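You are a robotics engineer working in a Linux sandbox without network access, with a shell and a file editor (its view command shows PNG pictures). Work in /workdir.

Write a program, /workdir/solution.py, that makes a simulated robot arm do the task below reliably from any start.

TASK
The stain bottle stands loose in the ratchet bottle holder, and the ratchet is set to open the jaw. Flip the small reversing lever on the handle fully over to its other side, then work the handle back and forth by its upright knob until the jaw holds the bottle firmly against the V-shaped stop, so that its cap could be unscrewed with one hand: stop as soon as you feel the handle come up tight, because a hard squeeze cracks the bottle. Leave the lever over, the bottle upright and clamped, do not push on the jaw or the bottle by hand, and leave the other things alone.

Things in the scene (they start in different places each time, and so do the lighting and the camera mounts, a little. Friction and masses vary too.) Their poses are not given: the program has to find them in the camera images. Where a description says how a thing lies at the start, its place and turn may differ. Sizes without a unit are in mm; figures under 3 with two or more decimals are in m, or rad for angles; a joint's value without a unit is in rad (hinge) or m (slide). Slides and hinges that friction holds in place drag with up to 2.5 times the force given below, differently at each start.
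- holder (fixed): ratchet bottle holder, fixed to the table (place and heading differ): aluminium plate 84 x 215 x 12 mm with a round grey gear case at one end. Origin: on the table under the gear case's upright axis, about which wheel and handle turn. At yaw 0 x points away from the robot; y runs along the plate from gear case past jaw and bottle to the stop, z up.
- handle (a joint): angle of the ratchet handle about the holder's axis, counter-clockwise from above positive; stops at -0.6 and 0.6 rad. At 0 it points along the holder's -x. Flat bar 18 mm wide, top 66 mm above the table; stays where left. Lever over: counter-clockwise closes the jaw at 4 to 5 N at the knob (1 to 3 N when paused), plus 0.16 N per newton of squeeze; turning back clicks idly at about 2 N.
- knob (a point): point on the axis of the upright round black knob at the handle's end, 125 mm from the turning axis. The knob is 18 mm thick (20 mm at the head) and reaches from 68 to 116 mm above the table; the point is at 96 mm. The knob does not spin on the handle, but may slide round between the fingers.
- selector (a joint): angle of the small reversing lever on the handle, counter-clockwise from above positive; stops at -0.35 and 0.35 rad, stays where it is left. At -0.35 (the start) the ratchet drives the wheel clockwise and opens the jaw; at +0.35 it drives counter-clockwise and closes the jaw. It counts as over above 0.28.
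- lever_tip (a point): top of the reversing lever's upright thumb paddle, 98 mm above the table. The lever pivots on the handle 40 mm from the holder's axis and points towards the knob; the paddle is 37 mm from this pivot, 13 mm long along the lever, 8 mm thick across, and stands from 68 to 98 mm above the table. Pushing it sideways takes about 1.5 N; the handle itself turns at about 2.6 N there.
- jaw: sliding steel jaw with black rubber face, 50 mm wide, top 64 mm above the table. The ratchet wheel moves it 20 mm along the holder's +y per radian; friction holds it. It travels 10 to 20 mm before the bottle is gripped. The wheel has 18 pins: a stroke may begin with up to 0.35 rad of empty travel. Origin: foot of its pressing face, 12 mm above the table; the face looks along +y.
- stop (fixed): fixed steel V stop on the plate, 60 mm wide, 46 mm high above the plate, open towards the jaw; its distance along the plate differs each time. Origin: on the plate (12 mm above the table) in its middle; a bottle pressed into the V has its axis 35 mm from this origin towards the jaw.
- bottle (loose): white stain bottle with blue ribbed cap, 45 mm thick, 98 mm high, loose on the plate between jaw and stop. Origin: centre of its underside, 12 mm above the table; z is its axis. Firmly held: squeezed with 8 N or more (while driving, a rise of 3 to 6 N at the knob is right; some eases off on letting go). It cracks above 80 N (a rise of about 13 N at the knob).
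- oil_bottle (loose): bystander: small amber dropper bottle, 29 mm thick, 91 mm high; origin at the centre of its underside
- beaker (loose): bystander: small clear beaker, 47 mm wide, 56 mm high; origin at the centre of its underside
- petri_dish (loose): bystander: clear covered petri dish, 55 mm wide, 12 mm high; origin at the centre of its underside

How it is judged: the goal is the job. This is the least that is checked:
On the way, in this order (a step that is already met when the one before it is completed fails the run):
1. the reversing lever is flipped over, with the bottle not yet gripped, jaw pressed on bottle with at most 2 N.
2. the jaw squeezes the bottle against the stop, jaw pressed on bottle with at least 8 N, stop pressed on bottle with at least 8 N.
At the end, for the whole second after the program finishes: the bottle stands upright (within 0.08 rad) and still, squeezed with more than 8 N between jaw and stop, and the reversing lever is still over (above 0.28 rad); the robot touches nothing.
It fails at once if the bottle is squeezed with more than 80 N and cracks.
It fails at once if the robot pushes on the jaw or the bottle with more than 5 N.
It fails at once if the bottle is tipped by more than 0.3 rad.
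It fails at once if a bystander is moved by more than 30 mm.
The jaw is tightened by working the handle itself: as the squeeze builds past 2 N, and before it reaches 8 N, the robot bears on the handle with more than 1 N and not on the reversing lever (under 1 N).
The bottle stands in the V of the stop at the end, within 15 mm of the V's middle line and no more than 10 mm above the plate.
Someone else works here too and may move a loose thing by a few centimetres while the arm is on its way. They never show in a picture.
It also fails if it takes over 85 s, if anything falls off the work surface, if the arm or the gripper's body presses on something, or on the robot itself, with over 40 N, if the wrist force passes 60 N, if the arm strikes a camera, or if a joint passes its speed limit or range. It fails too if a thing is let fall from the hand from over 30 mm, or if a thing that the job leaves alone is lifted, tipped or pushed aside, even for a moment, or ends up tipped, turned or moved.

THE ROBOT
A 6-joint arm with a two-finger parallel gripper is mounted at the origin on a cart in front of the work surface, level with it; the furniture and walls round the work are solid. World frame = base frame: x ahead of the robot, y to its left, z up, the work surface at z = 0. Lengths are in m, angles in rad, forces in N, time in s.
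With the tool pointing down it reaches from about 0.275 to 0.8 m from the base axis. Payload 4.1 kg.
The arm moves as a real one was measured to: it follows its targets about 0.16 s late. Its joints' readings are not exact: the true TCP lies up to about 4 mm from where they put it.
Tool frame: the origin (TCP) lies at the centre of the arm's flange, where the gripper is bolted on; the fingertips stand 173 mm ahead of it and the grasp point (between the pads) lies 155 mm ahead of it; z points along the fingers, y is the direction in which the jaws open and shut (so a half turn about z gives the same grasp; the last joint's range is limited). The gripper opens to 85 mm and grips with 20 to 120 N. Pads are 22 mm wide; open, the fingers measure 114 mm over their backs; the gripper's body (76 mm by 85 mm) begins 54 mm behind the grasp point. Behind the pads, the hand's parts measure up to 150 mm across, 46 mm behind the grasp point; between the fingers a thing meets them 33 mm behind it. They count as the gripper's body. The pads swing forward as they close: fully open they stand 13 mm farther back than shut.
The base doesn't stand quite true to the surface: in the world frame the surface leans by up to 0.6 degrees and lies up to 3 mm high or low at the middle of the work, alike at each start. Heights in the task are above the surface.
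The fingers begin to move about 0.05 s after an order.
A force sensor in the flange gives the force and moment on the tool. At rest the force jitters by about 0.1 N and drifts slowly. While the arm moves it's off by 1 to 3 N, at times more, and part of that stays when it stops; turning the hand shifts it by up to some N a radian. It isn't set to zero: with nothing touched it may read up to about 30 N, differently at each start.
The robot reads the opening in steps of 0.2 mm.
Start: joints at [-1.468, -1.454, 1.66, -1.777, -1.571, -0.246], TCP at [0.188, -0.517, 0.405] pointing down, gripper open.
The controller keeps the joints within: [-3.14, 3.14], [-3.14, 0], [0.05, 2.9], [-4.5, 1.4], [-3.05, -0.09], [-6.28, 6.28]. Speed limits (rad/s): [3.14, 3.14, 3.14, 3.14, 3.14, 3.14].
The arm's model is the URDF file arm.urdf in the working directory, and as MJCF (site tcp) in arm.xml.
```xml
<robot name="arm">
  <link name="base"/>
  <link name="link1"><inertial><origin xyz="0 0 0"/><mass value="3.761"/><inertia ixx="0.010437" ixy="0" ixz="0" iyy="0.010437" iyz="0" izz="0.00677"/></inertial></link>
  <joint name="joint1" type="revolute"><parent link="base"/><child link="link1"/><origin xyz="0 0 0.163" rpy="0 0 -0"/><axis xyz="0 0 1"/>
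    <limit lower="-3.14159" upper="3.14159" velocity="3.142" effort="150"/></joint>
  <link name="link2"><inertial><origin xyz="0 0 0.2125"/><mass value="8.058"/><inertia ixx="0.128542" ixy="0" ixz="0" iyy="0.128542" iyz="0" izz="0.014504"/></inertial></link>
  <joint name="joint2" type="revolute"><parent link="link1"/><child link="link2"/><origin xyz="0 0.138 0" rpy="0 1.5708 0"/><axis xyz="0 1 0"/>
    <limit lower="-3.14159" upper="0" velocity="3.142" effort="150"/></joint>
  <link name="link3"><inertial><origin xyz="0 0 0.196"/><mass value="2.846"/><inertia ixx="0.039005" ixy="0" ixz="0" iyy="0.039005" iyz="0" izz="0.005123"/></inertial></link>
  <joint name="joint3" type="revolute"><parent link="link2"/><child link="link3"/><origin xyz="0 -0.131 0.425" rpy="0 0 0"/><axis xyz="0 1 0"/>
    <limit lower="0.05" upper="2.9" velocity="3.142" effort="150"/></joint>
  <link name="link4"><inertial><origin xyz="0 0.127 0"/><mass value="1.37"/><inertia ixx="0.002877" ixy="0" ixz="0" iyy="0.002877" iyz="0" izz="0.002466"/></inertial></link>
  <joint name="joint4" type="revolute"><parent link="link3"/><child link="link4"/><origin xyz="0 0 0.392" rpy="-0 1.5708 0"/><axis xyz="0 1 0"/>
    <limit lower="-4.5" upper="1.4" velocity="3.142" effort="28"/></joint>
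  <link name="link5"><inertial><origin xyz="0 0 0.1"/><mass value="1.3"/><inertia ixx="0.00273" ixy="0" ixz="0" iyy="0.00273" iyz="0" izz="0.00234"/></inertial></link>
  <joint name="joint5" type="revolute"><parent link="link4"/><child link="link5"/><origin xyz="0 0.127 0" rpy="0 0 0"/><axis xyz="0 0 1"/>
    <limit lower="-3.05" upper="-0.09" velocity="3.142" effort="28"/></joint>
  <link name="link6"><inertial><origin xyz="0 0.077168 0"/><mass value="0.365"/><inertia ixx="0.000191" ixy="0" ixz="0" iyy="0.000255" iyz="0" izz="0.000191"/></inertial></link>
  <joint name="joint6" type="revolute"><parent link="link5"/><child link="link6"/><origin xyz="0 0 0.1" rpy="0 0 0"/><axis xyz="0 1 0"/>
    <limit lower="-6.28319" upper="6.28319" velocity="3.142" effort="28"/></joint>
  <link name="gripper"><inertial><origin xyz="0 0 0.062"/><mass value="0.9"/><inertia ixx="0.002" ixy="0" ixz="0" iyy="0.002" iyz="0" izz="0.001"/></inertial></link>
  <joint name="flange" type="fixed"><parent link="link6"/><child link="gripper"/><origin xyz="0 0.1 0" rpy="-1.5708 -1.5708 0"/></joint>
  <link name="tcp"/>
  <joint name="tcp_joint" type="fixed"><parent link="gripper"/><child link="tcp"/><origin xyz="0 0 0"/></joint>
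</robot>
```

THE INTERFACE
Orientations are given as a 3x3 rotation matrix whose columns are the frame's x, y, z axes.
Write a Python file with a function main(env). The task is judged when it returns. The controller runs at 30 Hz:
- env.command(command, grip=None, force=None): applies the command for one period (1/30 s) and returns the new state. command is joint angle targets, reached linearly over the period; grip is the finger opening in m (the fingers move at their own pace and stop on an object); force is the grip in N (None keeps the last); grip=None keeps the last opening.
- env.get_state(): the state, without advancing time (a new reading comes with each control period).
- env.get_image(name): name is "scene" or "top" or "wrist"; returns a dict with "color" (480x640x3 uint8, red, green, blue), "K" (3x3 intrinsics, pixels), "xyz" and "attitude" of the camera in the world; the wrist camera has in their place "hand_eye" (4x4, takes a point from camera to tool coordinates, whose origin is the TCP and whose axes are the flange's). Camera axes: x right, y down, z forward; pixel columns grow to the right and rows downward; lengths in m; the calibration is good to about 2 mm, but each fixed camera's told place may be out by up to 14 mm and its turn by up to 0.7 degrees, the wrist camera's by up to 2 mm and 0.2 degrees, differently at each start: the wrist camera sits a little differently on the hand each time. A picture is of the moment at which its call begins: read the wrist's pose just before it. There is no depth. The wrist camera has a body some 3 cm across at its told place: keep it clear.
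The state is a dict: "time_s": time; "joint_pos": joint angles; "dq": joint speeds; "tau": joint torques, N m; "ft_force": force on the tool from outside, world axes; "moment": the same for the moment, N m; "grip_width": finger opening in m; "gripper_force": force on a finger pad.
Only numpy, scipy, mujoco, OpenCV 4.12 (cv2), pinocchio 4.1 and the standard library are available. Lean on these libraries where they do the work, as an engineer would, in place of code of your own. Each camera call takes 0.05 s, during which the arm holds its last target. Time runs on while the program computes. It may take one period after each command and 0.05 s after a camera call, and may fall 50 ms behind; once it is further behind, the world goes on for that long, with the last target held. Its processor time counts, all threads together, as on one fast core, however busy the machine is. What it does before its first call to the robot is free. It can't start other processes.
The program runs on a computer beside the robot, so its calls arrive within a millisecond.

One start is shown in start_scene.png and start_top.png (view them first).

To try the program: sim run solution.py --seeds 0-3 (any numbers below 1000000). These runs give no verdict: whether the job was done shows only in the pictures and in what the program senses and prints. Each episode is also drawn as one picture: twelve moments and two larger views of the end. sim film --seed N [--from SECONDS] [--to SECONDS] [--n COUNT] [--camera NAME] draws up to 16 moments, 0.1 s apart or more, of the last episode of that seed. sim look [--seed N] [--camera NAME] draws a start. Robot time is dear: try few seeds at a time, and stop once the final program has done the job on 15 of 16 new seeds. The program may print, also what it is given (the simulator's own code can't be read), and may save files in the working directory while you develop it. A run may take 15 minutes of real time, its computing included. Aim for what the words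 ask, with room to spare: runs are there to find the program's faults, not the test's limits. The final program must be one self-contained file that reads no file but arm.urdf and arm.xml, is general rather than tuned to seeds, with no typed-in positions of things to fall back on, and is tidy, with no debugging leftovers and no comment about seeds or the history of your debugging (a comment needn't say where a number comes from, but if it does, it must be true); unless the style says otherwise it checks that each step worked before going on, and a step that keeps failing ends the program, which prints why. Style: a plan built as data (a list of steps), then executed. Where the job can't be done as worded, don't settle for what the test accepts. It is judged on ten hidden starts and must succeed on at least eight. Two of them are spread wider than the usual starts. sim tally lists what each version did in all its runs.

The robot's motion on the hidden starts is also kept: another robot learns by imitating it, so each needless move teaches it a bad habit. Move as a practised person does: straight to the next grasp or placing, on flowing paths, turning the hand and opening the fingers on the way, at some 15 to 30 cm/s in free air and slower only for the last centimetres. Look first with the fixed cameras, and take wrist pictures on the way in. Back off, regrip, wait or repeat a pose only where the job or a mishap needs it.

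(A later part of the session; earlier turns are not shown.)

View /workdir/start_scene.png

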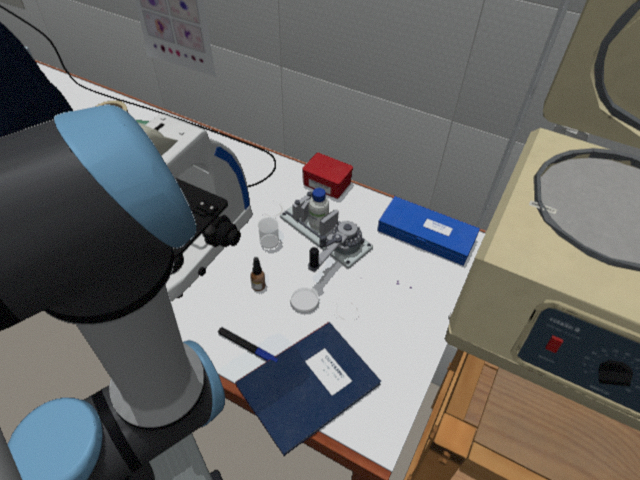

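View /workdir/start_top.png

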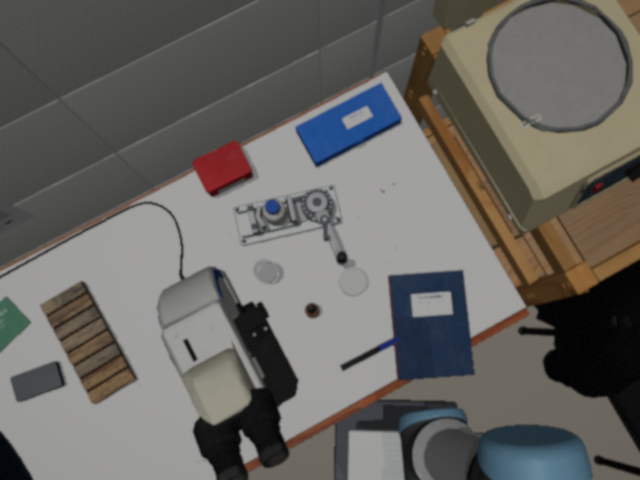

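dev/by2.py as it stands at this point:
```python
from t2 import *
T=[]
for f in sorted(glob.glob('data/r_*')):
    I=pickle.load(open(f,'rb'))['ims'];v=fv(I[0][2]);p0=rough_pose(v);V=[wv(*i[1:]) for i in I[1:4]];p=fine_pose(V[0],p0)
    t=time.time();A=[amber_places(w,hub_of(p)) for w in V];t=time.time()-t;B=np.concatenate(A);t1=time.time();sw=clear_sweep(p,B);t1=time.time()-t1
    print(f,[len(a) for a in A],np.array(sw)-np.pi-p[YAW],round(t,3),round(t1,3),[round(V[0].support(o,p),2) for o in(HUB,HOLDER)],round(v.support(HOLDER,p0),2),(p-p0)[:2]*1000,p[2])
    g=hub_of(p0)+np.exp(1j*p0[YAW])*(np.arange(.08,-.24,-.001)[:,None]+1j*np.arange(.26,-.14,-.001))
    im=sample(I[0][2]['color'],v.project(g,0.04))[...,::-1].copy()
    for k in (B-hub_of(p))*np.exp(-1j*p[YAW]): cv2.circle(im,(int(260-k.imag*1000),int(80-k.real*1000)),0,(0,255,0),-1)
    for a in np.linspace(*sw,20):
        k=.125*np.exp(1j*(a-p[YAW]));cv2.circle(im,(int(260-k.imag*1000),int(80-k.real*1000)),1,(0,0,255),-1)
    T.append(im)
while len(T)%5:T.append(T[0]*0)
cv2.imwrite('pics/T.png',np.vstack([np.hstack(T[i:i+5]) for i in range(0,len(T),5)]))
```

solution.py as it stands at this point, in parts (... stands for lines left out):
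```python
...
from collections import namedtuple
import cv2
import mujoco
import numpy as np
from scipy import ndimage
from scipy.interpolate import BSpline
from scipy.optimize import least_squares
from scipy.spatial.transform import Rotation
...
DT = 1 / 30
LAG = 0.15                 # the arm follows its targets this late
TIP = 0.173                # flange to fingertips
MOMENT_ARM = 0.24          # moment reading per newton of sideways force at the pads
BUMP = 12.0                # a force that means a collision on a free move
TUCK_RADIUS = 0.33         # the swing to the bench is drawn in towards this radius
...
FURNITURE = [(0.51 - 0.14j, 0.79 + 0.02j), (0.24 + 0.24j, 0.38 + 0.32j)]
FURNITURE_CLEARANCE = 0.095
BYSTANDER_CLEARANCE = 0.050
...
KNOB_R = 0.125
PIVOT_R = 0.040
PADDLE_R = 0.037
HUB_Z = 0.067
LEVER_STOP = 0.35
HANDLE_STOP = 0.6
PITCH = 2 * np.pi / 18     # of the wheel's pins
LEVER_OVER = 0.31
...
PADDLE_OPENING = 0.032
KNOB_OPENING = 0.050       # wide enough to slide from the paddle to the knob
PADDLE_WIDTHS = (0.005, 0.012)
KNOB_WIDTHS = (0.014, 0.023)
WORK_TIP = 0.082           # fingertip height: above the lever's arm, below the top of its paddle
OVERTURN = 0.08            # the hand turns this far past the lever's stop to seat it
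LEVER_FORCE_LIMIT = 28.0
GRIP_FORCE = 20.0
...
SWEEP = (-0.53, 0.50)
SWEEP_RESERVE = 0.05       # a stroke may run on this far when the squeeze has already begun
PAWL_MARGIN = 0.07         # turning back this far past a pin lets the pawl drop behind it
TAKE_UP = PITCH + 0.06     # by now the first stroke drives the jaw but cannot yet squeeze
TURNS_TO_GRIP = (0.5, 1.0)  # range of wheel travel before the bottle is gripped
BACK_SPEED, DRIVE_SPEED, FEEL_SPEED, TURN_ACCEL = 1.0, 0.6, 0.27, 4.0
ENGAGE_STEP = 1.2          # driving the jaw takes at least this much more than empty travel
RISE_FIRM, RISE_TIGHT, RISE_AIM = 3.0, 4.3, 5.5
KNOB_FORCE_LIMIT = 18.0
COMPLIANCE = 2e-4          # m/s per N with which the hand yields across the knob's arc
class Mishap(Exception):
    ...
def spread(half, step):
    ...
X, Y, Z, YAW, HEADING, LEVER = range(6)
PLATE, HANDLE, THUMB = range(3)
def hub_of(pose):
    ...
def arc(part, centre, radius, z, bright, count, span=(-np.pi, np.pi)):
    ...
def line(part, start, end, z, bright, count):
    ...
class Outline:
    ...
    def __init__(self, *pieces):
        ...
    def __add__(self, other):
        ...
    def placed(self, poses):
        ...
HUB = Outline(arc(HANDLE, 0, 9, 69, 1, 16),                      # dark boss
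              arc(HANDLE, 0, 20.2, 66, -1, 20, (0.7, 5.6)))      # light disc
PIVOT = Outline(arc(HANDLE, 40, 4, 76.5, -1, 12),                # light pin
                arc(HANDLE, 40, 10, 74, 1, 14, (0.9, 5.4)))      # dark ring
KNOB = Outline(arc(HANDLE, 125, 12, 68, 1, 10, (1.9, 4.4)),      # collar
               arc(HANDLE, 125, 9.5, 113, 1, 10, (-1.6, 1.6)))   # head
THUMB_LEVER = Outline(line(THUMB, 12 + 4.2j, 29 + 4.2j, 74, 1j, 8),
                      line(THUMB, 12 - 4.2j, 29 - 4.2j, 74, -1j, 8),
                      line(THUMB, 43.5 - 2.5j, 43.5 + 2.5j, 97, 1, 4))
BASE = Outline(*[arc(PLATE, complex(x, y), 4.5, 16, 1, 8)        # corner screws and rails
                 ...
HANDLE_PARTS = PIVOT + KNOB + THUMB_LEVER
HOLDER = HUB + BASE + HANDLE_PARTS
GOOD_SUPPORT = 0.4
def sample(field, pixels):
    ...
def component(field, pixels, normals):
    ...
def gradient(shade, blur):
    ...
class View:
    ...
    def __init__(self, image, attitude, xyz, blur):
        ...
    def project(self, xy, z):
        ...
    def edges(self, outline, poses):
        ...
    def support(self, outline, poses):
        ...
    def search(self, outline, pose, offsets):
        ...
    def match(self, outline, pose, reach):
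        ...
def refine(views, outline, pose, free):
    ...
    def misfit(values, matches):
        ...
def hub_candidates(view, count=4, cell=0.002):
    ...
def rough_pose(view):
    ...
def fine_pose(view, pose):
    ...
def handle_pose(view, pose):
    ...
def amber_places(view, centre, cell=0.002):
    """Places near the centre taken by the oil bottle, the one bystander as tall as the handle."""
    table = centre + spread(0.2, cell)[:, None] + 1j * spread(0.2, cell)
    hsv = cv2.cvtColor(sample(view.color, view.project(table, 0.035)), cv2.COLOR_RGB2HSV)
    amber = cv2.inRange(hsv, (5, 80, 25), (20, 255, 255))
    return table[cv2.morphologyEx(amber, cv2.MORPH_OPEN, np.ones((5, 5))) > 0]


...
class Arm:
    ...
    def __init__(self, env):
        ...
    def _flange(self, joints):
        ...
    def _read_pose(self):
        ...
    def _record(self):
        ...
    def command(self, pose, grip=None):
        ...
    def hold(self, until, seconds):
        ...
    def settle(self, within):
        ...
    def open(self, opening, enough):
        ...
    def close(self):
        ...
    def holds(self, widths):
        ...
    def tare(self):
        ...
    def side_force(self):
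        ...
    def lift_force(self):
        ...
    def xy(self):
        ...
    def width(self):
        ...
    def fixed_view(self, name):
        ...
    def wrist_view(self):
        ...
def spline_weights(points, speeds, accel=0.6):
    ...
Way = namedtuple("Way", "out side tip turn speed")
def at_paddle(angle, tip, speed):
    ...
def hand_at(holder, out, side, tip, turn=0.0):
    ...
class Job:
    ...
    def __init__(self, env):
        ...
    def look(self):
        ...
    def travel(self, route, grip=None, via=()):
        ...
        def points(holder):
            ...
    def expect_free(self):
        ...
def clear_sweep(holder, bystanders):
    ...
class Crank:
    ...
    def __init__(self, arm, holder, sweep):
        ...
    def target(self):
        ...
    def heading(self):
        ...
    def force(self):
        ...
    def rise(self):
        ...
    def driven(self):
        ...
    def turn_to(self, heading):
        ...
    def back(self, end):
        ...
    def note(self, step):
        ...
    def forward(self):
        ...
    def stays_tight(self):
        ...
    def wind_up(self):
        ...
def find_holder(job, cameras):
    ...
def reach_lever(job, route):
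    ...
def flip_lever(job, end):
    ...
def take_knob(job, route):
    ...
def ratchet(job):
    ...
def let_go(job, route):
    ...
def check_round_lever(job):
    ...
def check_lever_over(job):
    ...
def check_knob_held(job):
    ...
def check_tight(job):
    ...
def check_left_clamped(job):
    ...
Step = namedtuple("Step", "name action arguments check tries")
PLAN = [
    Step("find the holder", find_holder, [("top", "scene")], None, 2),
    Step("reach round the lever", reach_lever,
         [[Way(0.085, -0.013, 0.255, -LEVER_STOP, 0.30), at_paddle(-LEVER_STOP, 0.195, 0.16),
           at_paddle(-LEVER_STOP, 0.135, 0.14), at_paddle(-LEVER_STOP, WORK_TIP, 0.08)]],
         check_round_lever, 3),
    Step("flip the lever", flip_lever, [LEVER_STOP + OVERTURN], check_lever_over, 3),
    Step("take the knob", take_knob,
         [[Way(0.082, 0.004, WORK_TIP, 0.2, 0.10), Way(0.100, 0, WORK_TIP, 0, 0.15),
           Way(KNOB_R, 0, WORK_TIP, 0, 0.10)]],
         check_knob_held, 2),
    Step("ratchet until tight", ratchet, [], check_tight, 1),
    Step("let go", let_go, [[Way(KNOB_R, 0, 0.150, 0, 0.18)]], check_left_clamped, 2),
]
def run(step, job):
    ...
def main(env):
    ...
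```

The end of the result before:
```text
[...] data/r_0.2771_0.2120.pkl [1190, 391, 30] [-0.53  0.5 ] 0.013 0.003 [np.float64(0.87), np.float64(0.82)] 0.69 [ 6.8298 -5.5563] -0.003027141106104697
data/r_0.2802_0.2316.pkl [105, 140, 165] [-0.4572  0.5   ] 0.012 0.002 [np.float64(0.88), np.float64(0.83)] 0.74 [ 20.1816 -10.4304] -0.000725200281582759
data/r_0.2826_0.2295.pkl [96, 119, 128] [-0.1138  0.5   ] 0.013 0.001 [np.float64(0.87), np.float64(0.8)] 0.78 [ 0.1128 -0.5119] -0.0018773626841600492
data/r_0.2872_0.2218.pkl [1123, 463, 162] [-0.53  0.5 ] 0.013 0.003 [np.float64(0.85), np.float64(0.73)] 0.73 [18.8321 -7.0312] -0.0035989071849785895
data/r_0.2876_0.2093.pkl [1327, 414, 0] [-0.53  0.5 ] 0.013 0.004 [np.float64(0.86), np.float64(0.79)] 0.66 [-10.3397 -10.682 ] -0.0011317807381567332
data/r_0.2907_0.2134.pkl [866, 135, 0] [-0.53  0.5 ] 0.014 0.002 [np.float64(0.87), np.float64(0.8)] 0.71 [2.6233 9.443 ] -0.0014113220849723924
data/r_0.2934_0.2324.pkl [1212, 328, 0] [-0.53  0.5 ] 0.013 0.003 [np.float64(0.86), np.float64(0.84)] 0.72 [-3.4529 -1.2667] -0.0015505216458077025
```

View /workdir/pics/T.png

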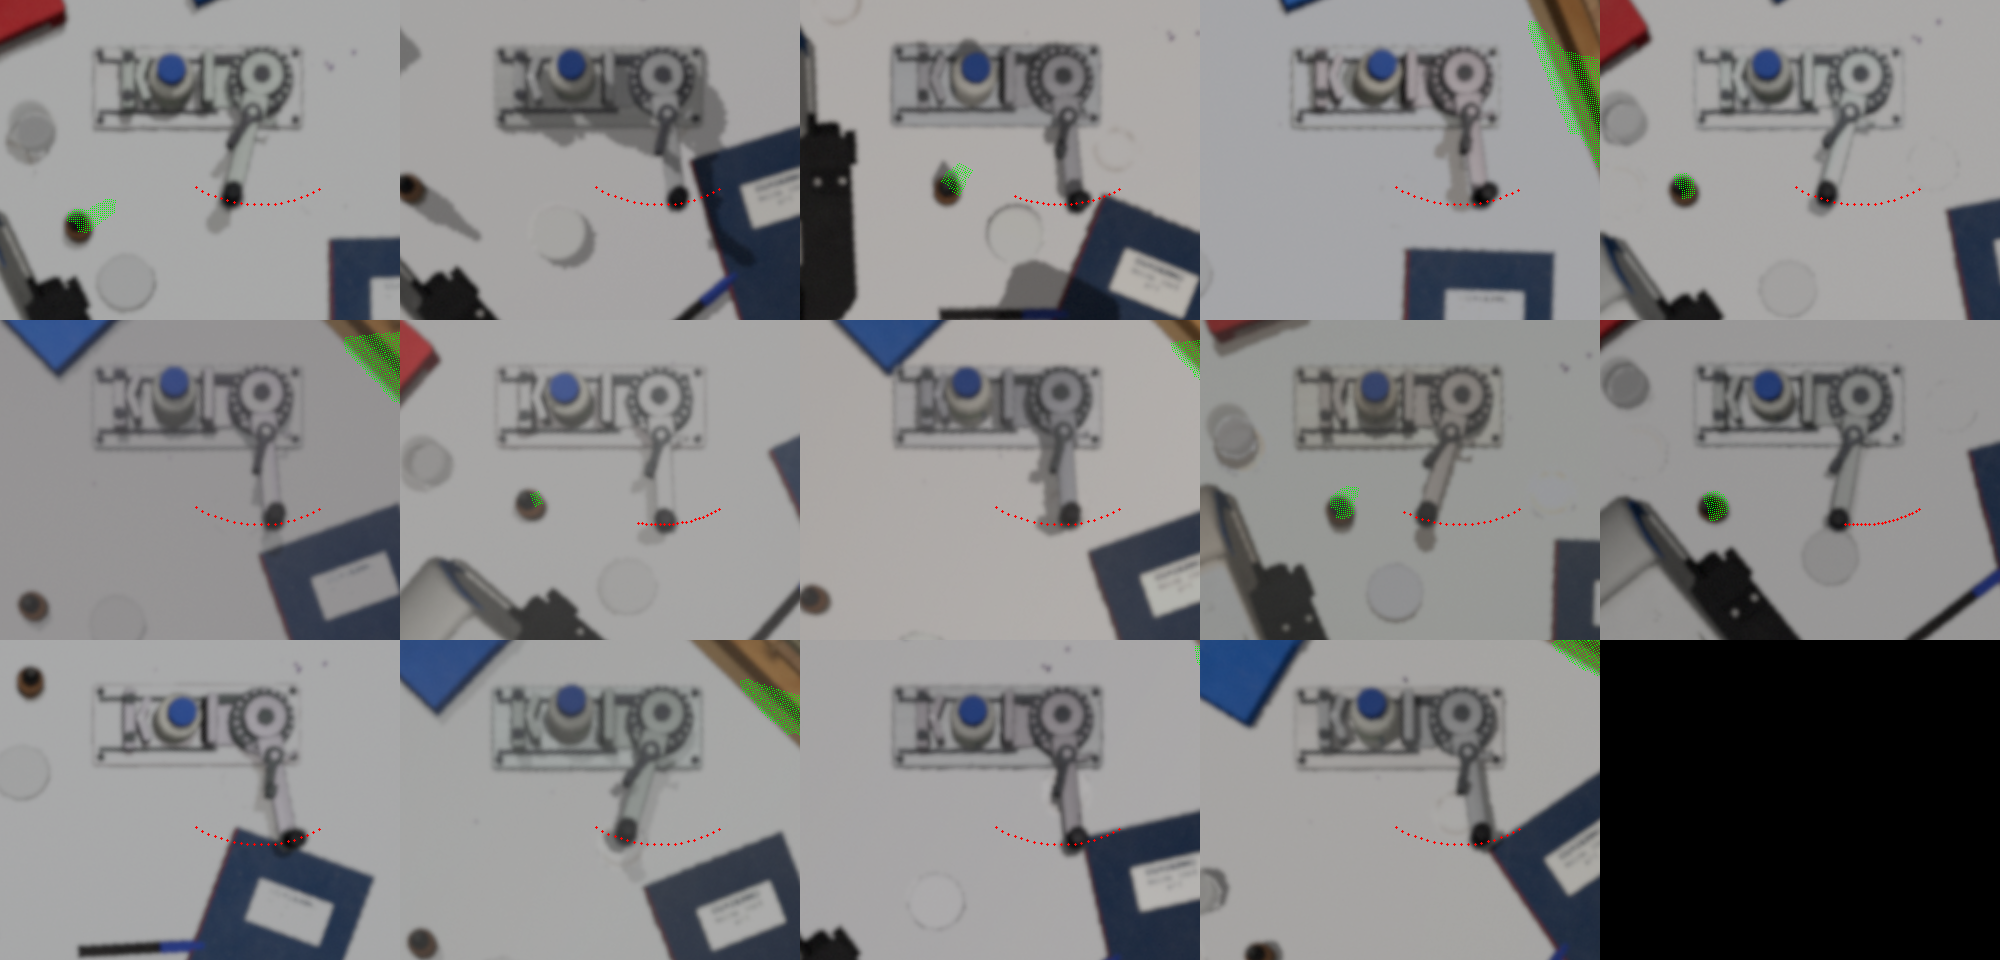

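```bash
cd /workdir; sed -i 's/(5, 80, 25), (20, 255, 255)/(5, 58, 25), (20, 255, 255)/; s/"""Places near the centre taken by the oil bottle, the one bystander as tall as the handle."""/"""Amber places near the centre: the oil bottle is the one bystander as tall as the handle."""/' solution.py; python3 dev/by2.py | cut -c1-80; awk 'length>100' solution.py; sim run solution.py --seeds 100-107
```

```text
data/r_0.2555_0.2155.pkl [155, 155, 192] [-0.53  0.5 ] 0.007 0.001 [np.float64(0
data/r_0.2606_0.2189.pkl [273, 99, 0] [-0.53  0.5 ] 0.008 0.001 [np.float64(0.83
data/r_0.2626_0.2234.pkl [117, 142, 155] [-0.3635  0.5   ] 0.013 0.002 [np.float
data/r_0.2639_0.2205.pkl [2619, 2236, 1147] [-0.53    0.4896] 0.012 0.051 [np.fl
data/r_0.2643_0.2137.pkl [102, 0, 0] [-0.53  0.5 ] 0.011 0.001 [np.float64(0.88)
data/r_0.2681_0.2037.pkl [2337, 1043, 295] [-0.53  0.5 ] 0.012 0.004 [np.float64
data/r_0.2720_0.2040.pkl [108, 136, 68] [-0.1763  0.5   ] 0.009 0.001 [np.float6
data/r_0.2771_0.2120.pkl [1191, 393, 30] [-0.53  0.5 ] 0.012 0.003 [np.float64(0
data/r_0.2802_0.2316.pkl [107, 143, 181] [-0.426  0.5  ] 0.01 0.001 [np.float64(
data/r_0.2826_0.2295.pkl [101, 119, 128] [-0.1138  0.5   ] 0.012 0.001 [np.float
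data/r_0.2872_0.2218.pkl [1137, 476, 163] [-0.53  0.5 ] 0.007 0.002 [np.float64(
data/r_0.2876_0.2093.pkl [1335, 415, 0] [-0.53  0.5 ] 0.007 0.002 [np.float64(0.
data/r_0.2907_0.2134.pkl [871, 135, 0] [-0.53  0.5 ] 0.008 0.001 [np.float64(0.8
data/r_0.2934_0.2324.pkl [1219, 331, 0] [-0.53  0.5 ] 0.006 0.001 [np.float64(0.
seed 100: ran (12.88 s, 0.07 s of it while the program computed)
  peaks (forces smoothed over 0.04 s; joint_speed as a share of its limit): {'wrist_N': 18.25, 'joint_speed': 0.46}
  printed:
    tight after 0.87 rad of the wheel: 5.3 N more than the 6.0 N of driving the jaw
    done: the bottle is clamped and the lever stands at 0.34 rad
seed 101: ran (13.93 s, 0.05 s of it while the program computed)
  peaks (forces smoothed over 0.04 s; joint_speed as a share of its limit): {'wrist_N': 13.9, 'joint_speed': 0.46}
  printed:
    tight after 0.97 rad of the wheel: 5.2 N more than the 5.5 N of driving the jaw
    done: the bottle is clamped and the lever stands at 0.34 rad
seed 102: ran (12.87 s, 0.06 s of it while the program computed)
  peaks (forces smoothed over 0.04 s; joint_speed as a share of its limit): {'wrist_N': 12.24, 'joint_speed': 0.46}
  printed:
    tight after 0.81 rad of the wheel: 5.6 N more than the 4.9 N of driving the jaw
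    done: the bottle is clamped and the lever stands at 0.34 rad
seed 103: ran (12.27 s, 0.05 s of it while the program computed)
  peaks (forces smoothed over 0.04 s; joint_speed as a share of its limit): {'wrist_N': 11.31, 'joint_speed': 0.46}
  printed:
    tight after 0.75 rad of the wheel: 5.0 N more than the 5.0 N of driving the jaw
    done: the bottle is clamped and the lever stands at 0.34 rad
seed 104: ran (14.25 s)
  peaks (forces smoothed over 0.04 s; joint_speed as a share of its limit): {'wrist_N': 18.74, 'joint_speed': 0.46}
  printed:
    tight after 0.96 rad of the wheel: 5.7 N more than the 3.8 N of driving the jaw
    done: the bottle is clamped and the lever stands at 0.34 rad
seed 105: ran (11.98 s)
  peaks (forces smoothed over 0.04 s; joint_speed as a share of its limit): {'wrist_N': 12.44, 'joint_speed': 0.46}
  printed:
    tight after 0.67 rad of the wheel: 5.5 N more than the 4.5 N of driving the jaw
    done: the bottle is clamped and the lever stands at 0.34 rad
seed 106: ran (12.92 s)
  peaks (forces smoothed over 0.04 s; joint_speed as a share of its limit): {'wrist_N': 13.79, 'joint_speed': 0.45}
  printed:
    tight after 0.88 rad of the wheel: 5.5 N more than the 6.0 N of driving the jaw
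    done: the bottle is clamped and the lever stands at 0.34 rad
seed 107: ran (13.12 s, 0.07 s of it while the program computed)
  peaks (forces smoothed over 0.04 s; joint_speed as a share of its limit): {'wrist_N': 11.62, 'joint_speed': 0.46}
  printed:
    tight after 0.91 rad of the wheel: 5.6 N more than the 4.3 N of driving the jaw
    done: the bottle is clamped and the lever stands at 0.34 rad
seed 100 drawn, picture: /workdir/pics/film_39_100.png
seed 101 drawn, picture: /workdir/pics/film_39_101.png
seed 102 drawn, picture: /workdir/pics/film_39_102.png
seed 103 drawn, picture: /workdir/pics/film_39_103.png
seed 104 drawn, picture: /workdir/pics/film_39_104.png
seed 105 drawn, picture: /workdir/pics/film_39_105.png
seed 106 drawn, picture: /workdir/pics/film_39_106.png
seed 107 drawn, picture: /workdir/pics/film_39_107.png
8 run
```

```bash
cd /workdir; sim run solution.py --seeds 108-115 | grep -v drawn; cat > dev/ends.py <<'E'
import cv2,glob,numpy as np
for name,rg in(('e1',range(100,108)),('e2',range(108,116))):
    T=[]
    for s in rg:
        im=cv2.imread(sorted(glob.glob(f'pics/film_*_{s}.png'))[-1])
        a=cv2.resize(im[60:190,80:230],(346,300),interpolation=cv2.INTER_CUBIC)
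        T.append(np.hstack([a,cv2.resize(im[675:,:600],(400,300)),cv2.resize(im[800:1000,800:1020],(330,300),interpolation=cv2.INTER_CUBIC)]))
    cv2.imwrite(f'pics/{name}.png',np.vstack([np.hstack(T[i:i+2]) for i in range(0,8,2)]))
E
python3 dev/ends.py
```

View /workdir/pics/e1.png

View /workdir/pics/e2.png

```text
seed 108: ran (12.55 s, 0.1 s of it while the program computed)
  peaks (forces smoothed over 0.04 s; joint_speed as a share of its limit): {'wrist_N': 16.85, 'joint_speed': 0.45}
  printed:
    tight after 0.82 rad of the wheel: 5.1 N more than the 5.5 N of driving the jaw
    done: the bottle is clamped and the lever stands at 0.35 rad
seed 109: ran (13.76 s, 0.11 s of it while the program computed)
  peaks (forces smoothed over 0.04 s; joint_speed as a share of its limit): {'wrist_N': 18.41, 'joint_speed': 0.46}
  printed:
    tight after 0.65 rad of the wheel: 5.7 N more than the 6.8 N of driving the jaw
    done: the bottle is clamped and the lever stands at 0.34 rad
seed 110: ran (13.83 s, 0.12 s of it while the program computed)
  peaks (forces smoothed over 0.04 s; joint_speed as a share of its limit): {'wrist_N': 11.68, 'joint_speed': 0.46}
  printed:
    tight after 0.99 rad of the wheel: 5.2 N more than the 4.4 N of driving the jaw
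    done: the bottle is clamped and the lever stands at 0.34 rad
seed 111: ran (11.57 s, 0.19 s of it while the program computed)
  peaks (forces smoothed over 0.04 s; joint_speed as a share of its limit): {'wrist_N': 11.28, 'joint_speed': 0.46}
  printed:
    tight after 0.61 rad of the wheel: 5.2 N more than the 5.5 N of driving the jaw
    done: the bottle is clamped and the lever stands at 0.34 rad
seed 112: ran (12.95 s)
  peaks (forces smoothed over 0.04 s; joint_speed as a share of its limit): {'wrist_N': 14.5, 'joint_speed': 0.45}
  printed:
    tight after 0.86 rad of the wheel: 5.4 N more than the 5.5 N of driving the jaw
    done: the bottle is clamped and the lever stands at 0.34 rad
seed 113: ran (12.02 s)
  peaks (forces smoothed over 0.04 s; joint_speed as a share of its limit): {'wrist_N': 11.1, 'joint_speed': 0.46}
  printed:
    tight after 0.60 rad of the wheel: 5.2 N more than the 5.5 N of driving the jaw
    done: the bottle is clamped and the lever stands at 0.34 rad
seed 114: ran (13.27 s, 0.25 s of it while the program computed)
  peaks (forces smoothed over 0.04 s; joint_speed as a share of its limit): {'wrist_N': 13.21, 'joint_speed': 0.45}
  printed:
    tight after 0.91 rad of the wheel: 5.5 N more than the 4.5 N of driving the jaw
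    done: the bottle is clamped and the lever stands at 0.34 rad
seed 115: ran (12.67 s, 0.08 s of it while the program computed)
  peaks (forces smoothed over 0.04 s; joint_speed as a share of its limit): {'wrist_N': 12.53, 'joint_speed': 0.46}
  printed:
    tight after 0.60 rad of the wheel: 5.2 N more than the 4.7 N of driving the jaw
    done: the bottle is clamped and the lever stands at 0.34 rad
8 run
```

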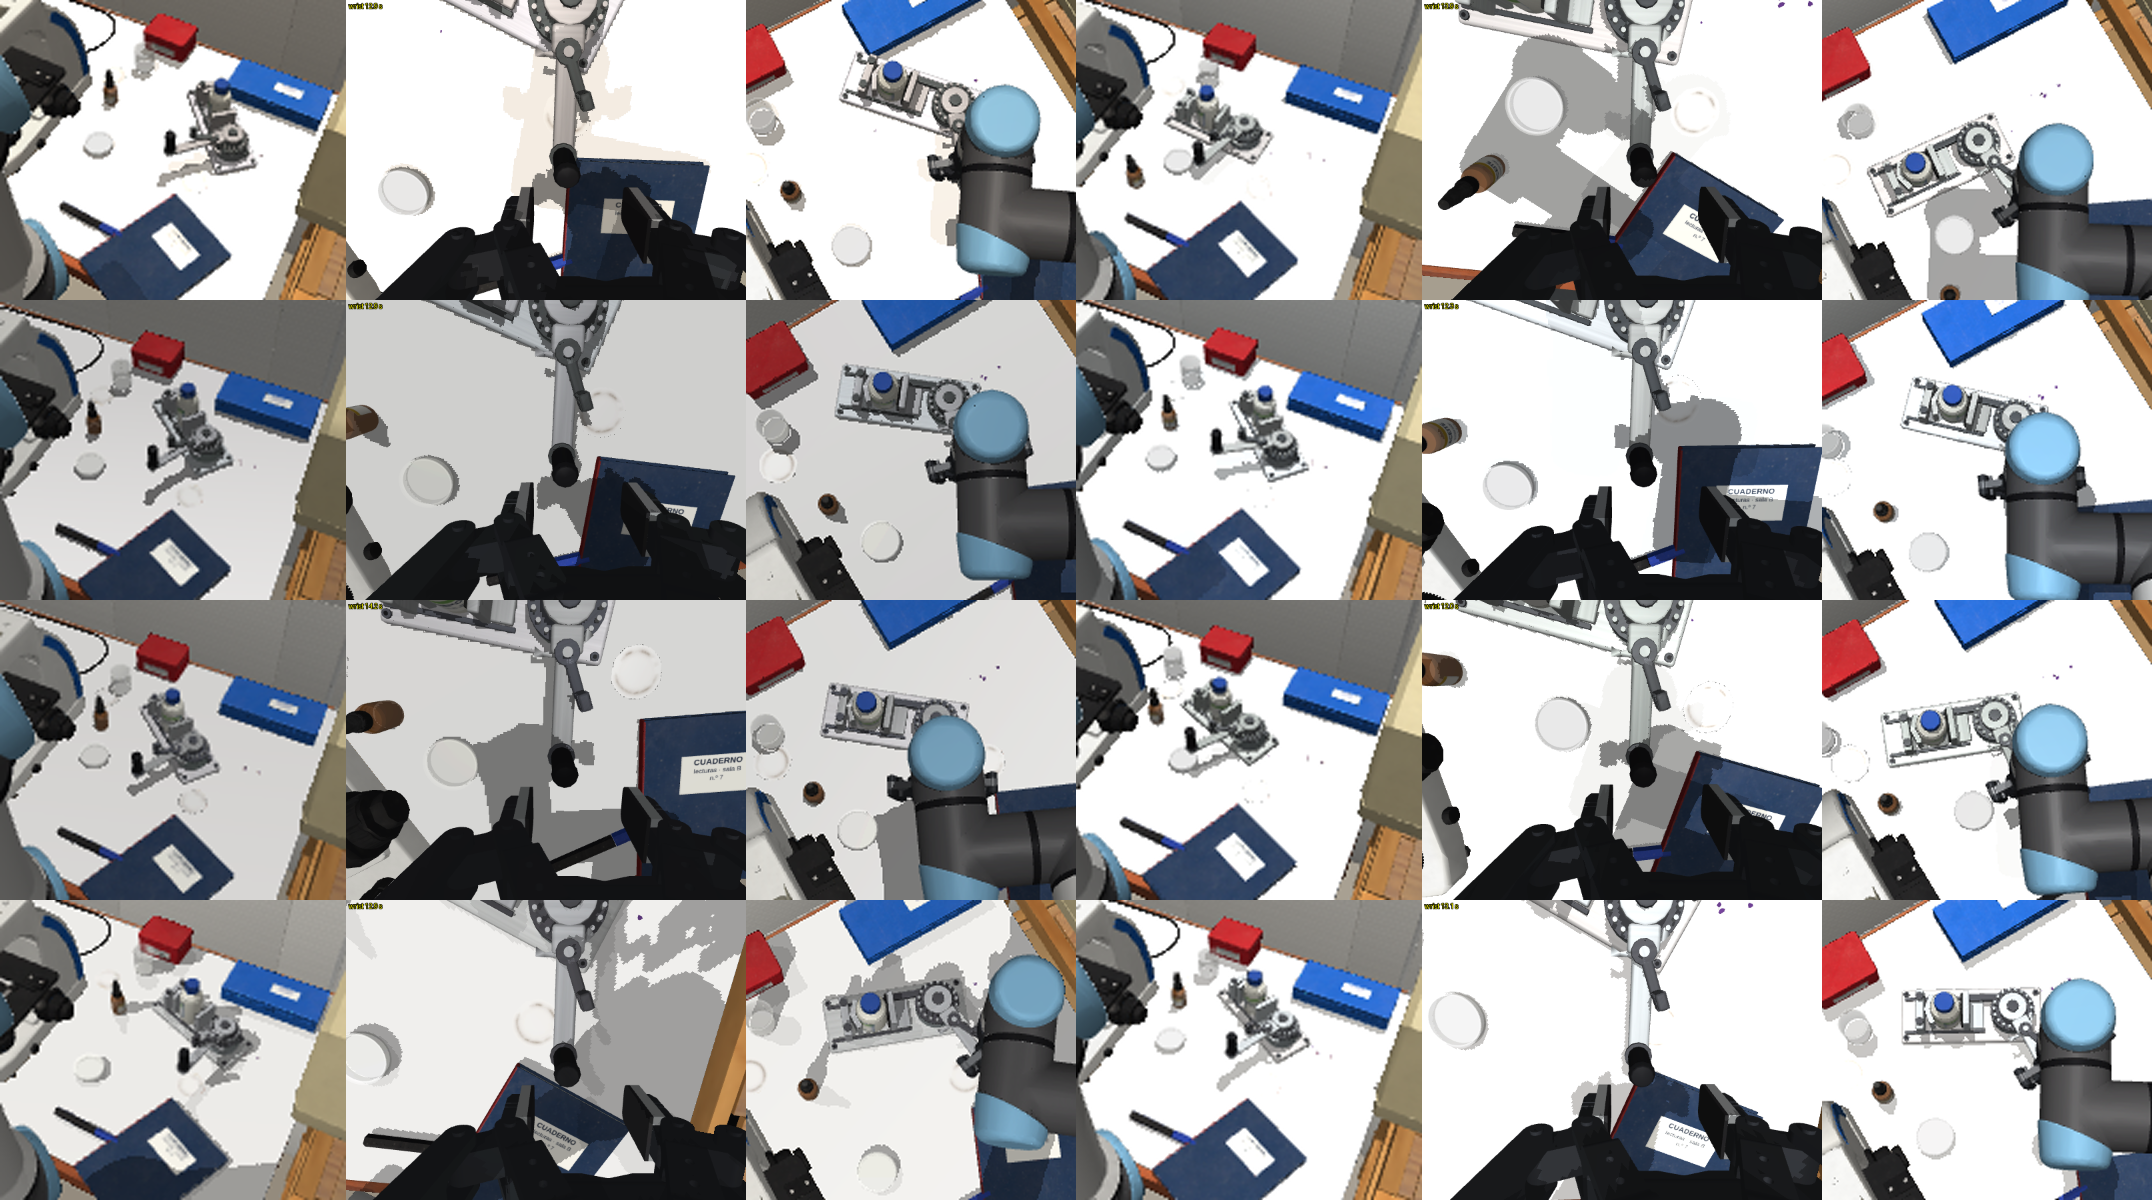

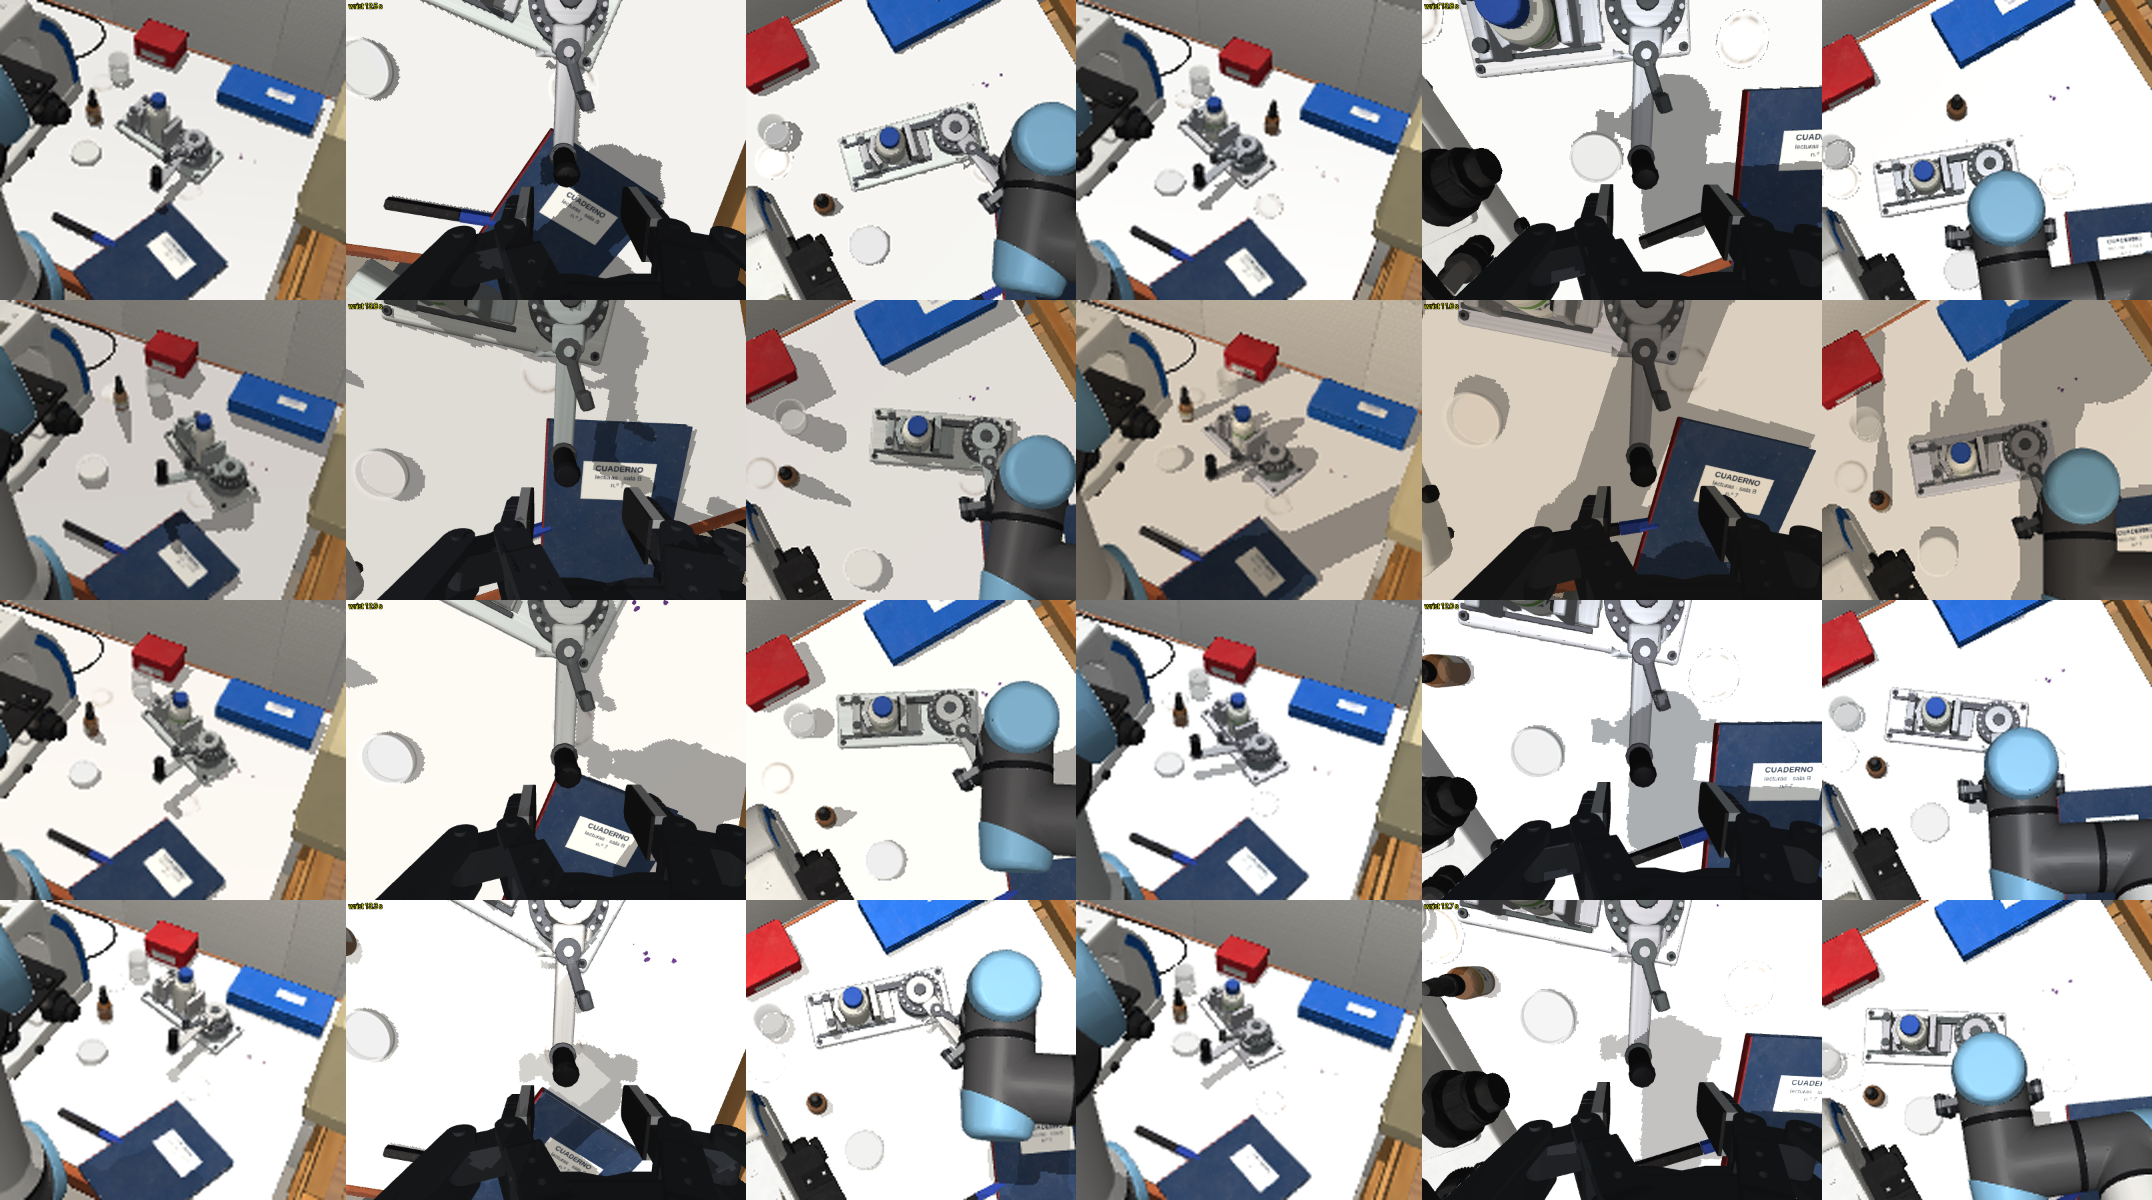

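```bash
cd /workdir; sim tally | tail -25; python3 - <<'E'
import re
s=open('solution.py').read()
print([n for n in set(re.findall(r'\b[A-Z][A-Z_]+\b|(?<=def )\w+',s)) if len(re.findall(r'\b'+n+r'\b',s))<2], len(s.splitlines()))
E
grep -n -i "seed\|debug\|open(" solution.py
```

```text
version 1, dev/cap.py: 8 runs, on seeds 0-7; peak wrist force 0 N, highest fall 0 mm, largest shift of a thing to be left alone 0 mm
version 2, dev/cap2.py: 4 runs, on seeds 0-3; peak wrist force 1 N, highest fall 0 mm, largest shift of a thing to be left alone 0 mm
version 3, dev/wrap.py: 19 runs, on seeds 0,3-7,10-17; peak wrist force 53 N, highest fall 0 mm, largest shift of a thing to be left alone 0 mm
version 4, solution.py as it stands: 16 runs, on seeds 100-115; peak wrist force 19 N, highest fall 0 mm, largest shift of a thing to be left alone 0 mm
['main', 'MORPH_OPEN', '__add__', 'INTER_LINEAR'] 741
326:    def open(self, opening, enough):
626:    arm.open(KNOB_OPENING, enough=0.018)
633:        arm.open(KNOB_OPENING, enough=0.04)
662:    arm.open(KNOB_OPENING, enough=0.034)
739:            job.arm.open(KNOB_OPENING, enough=0.04)
```

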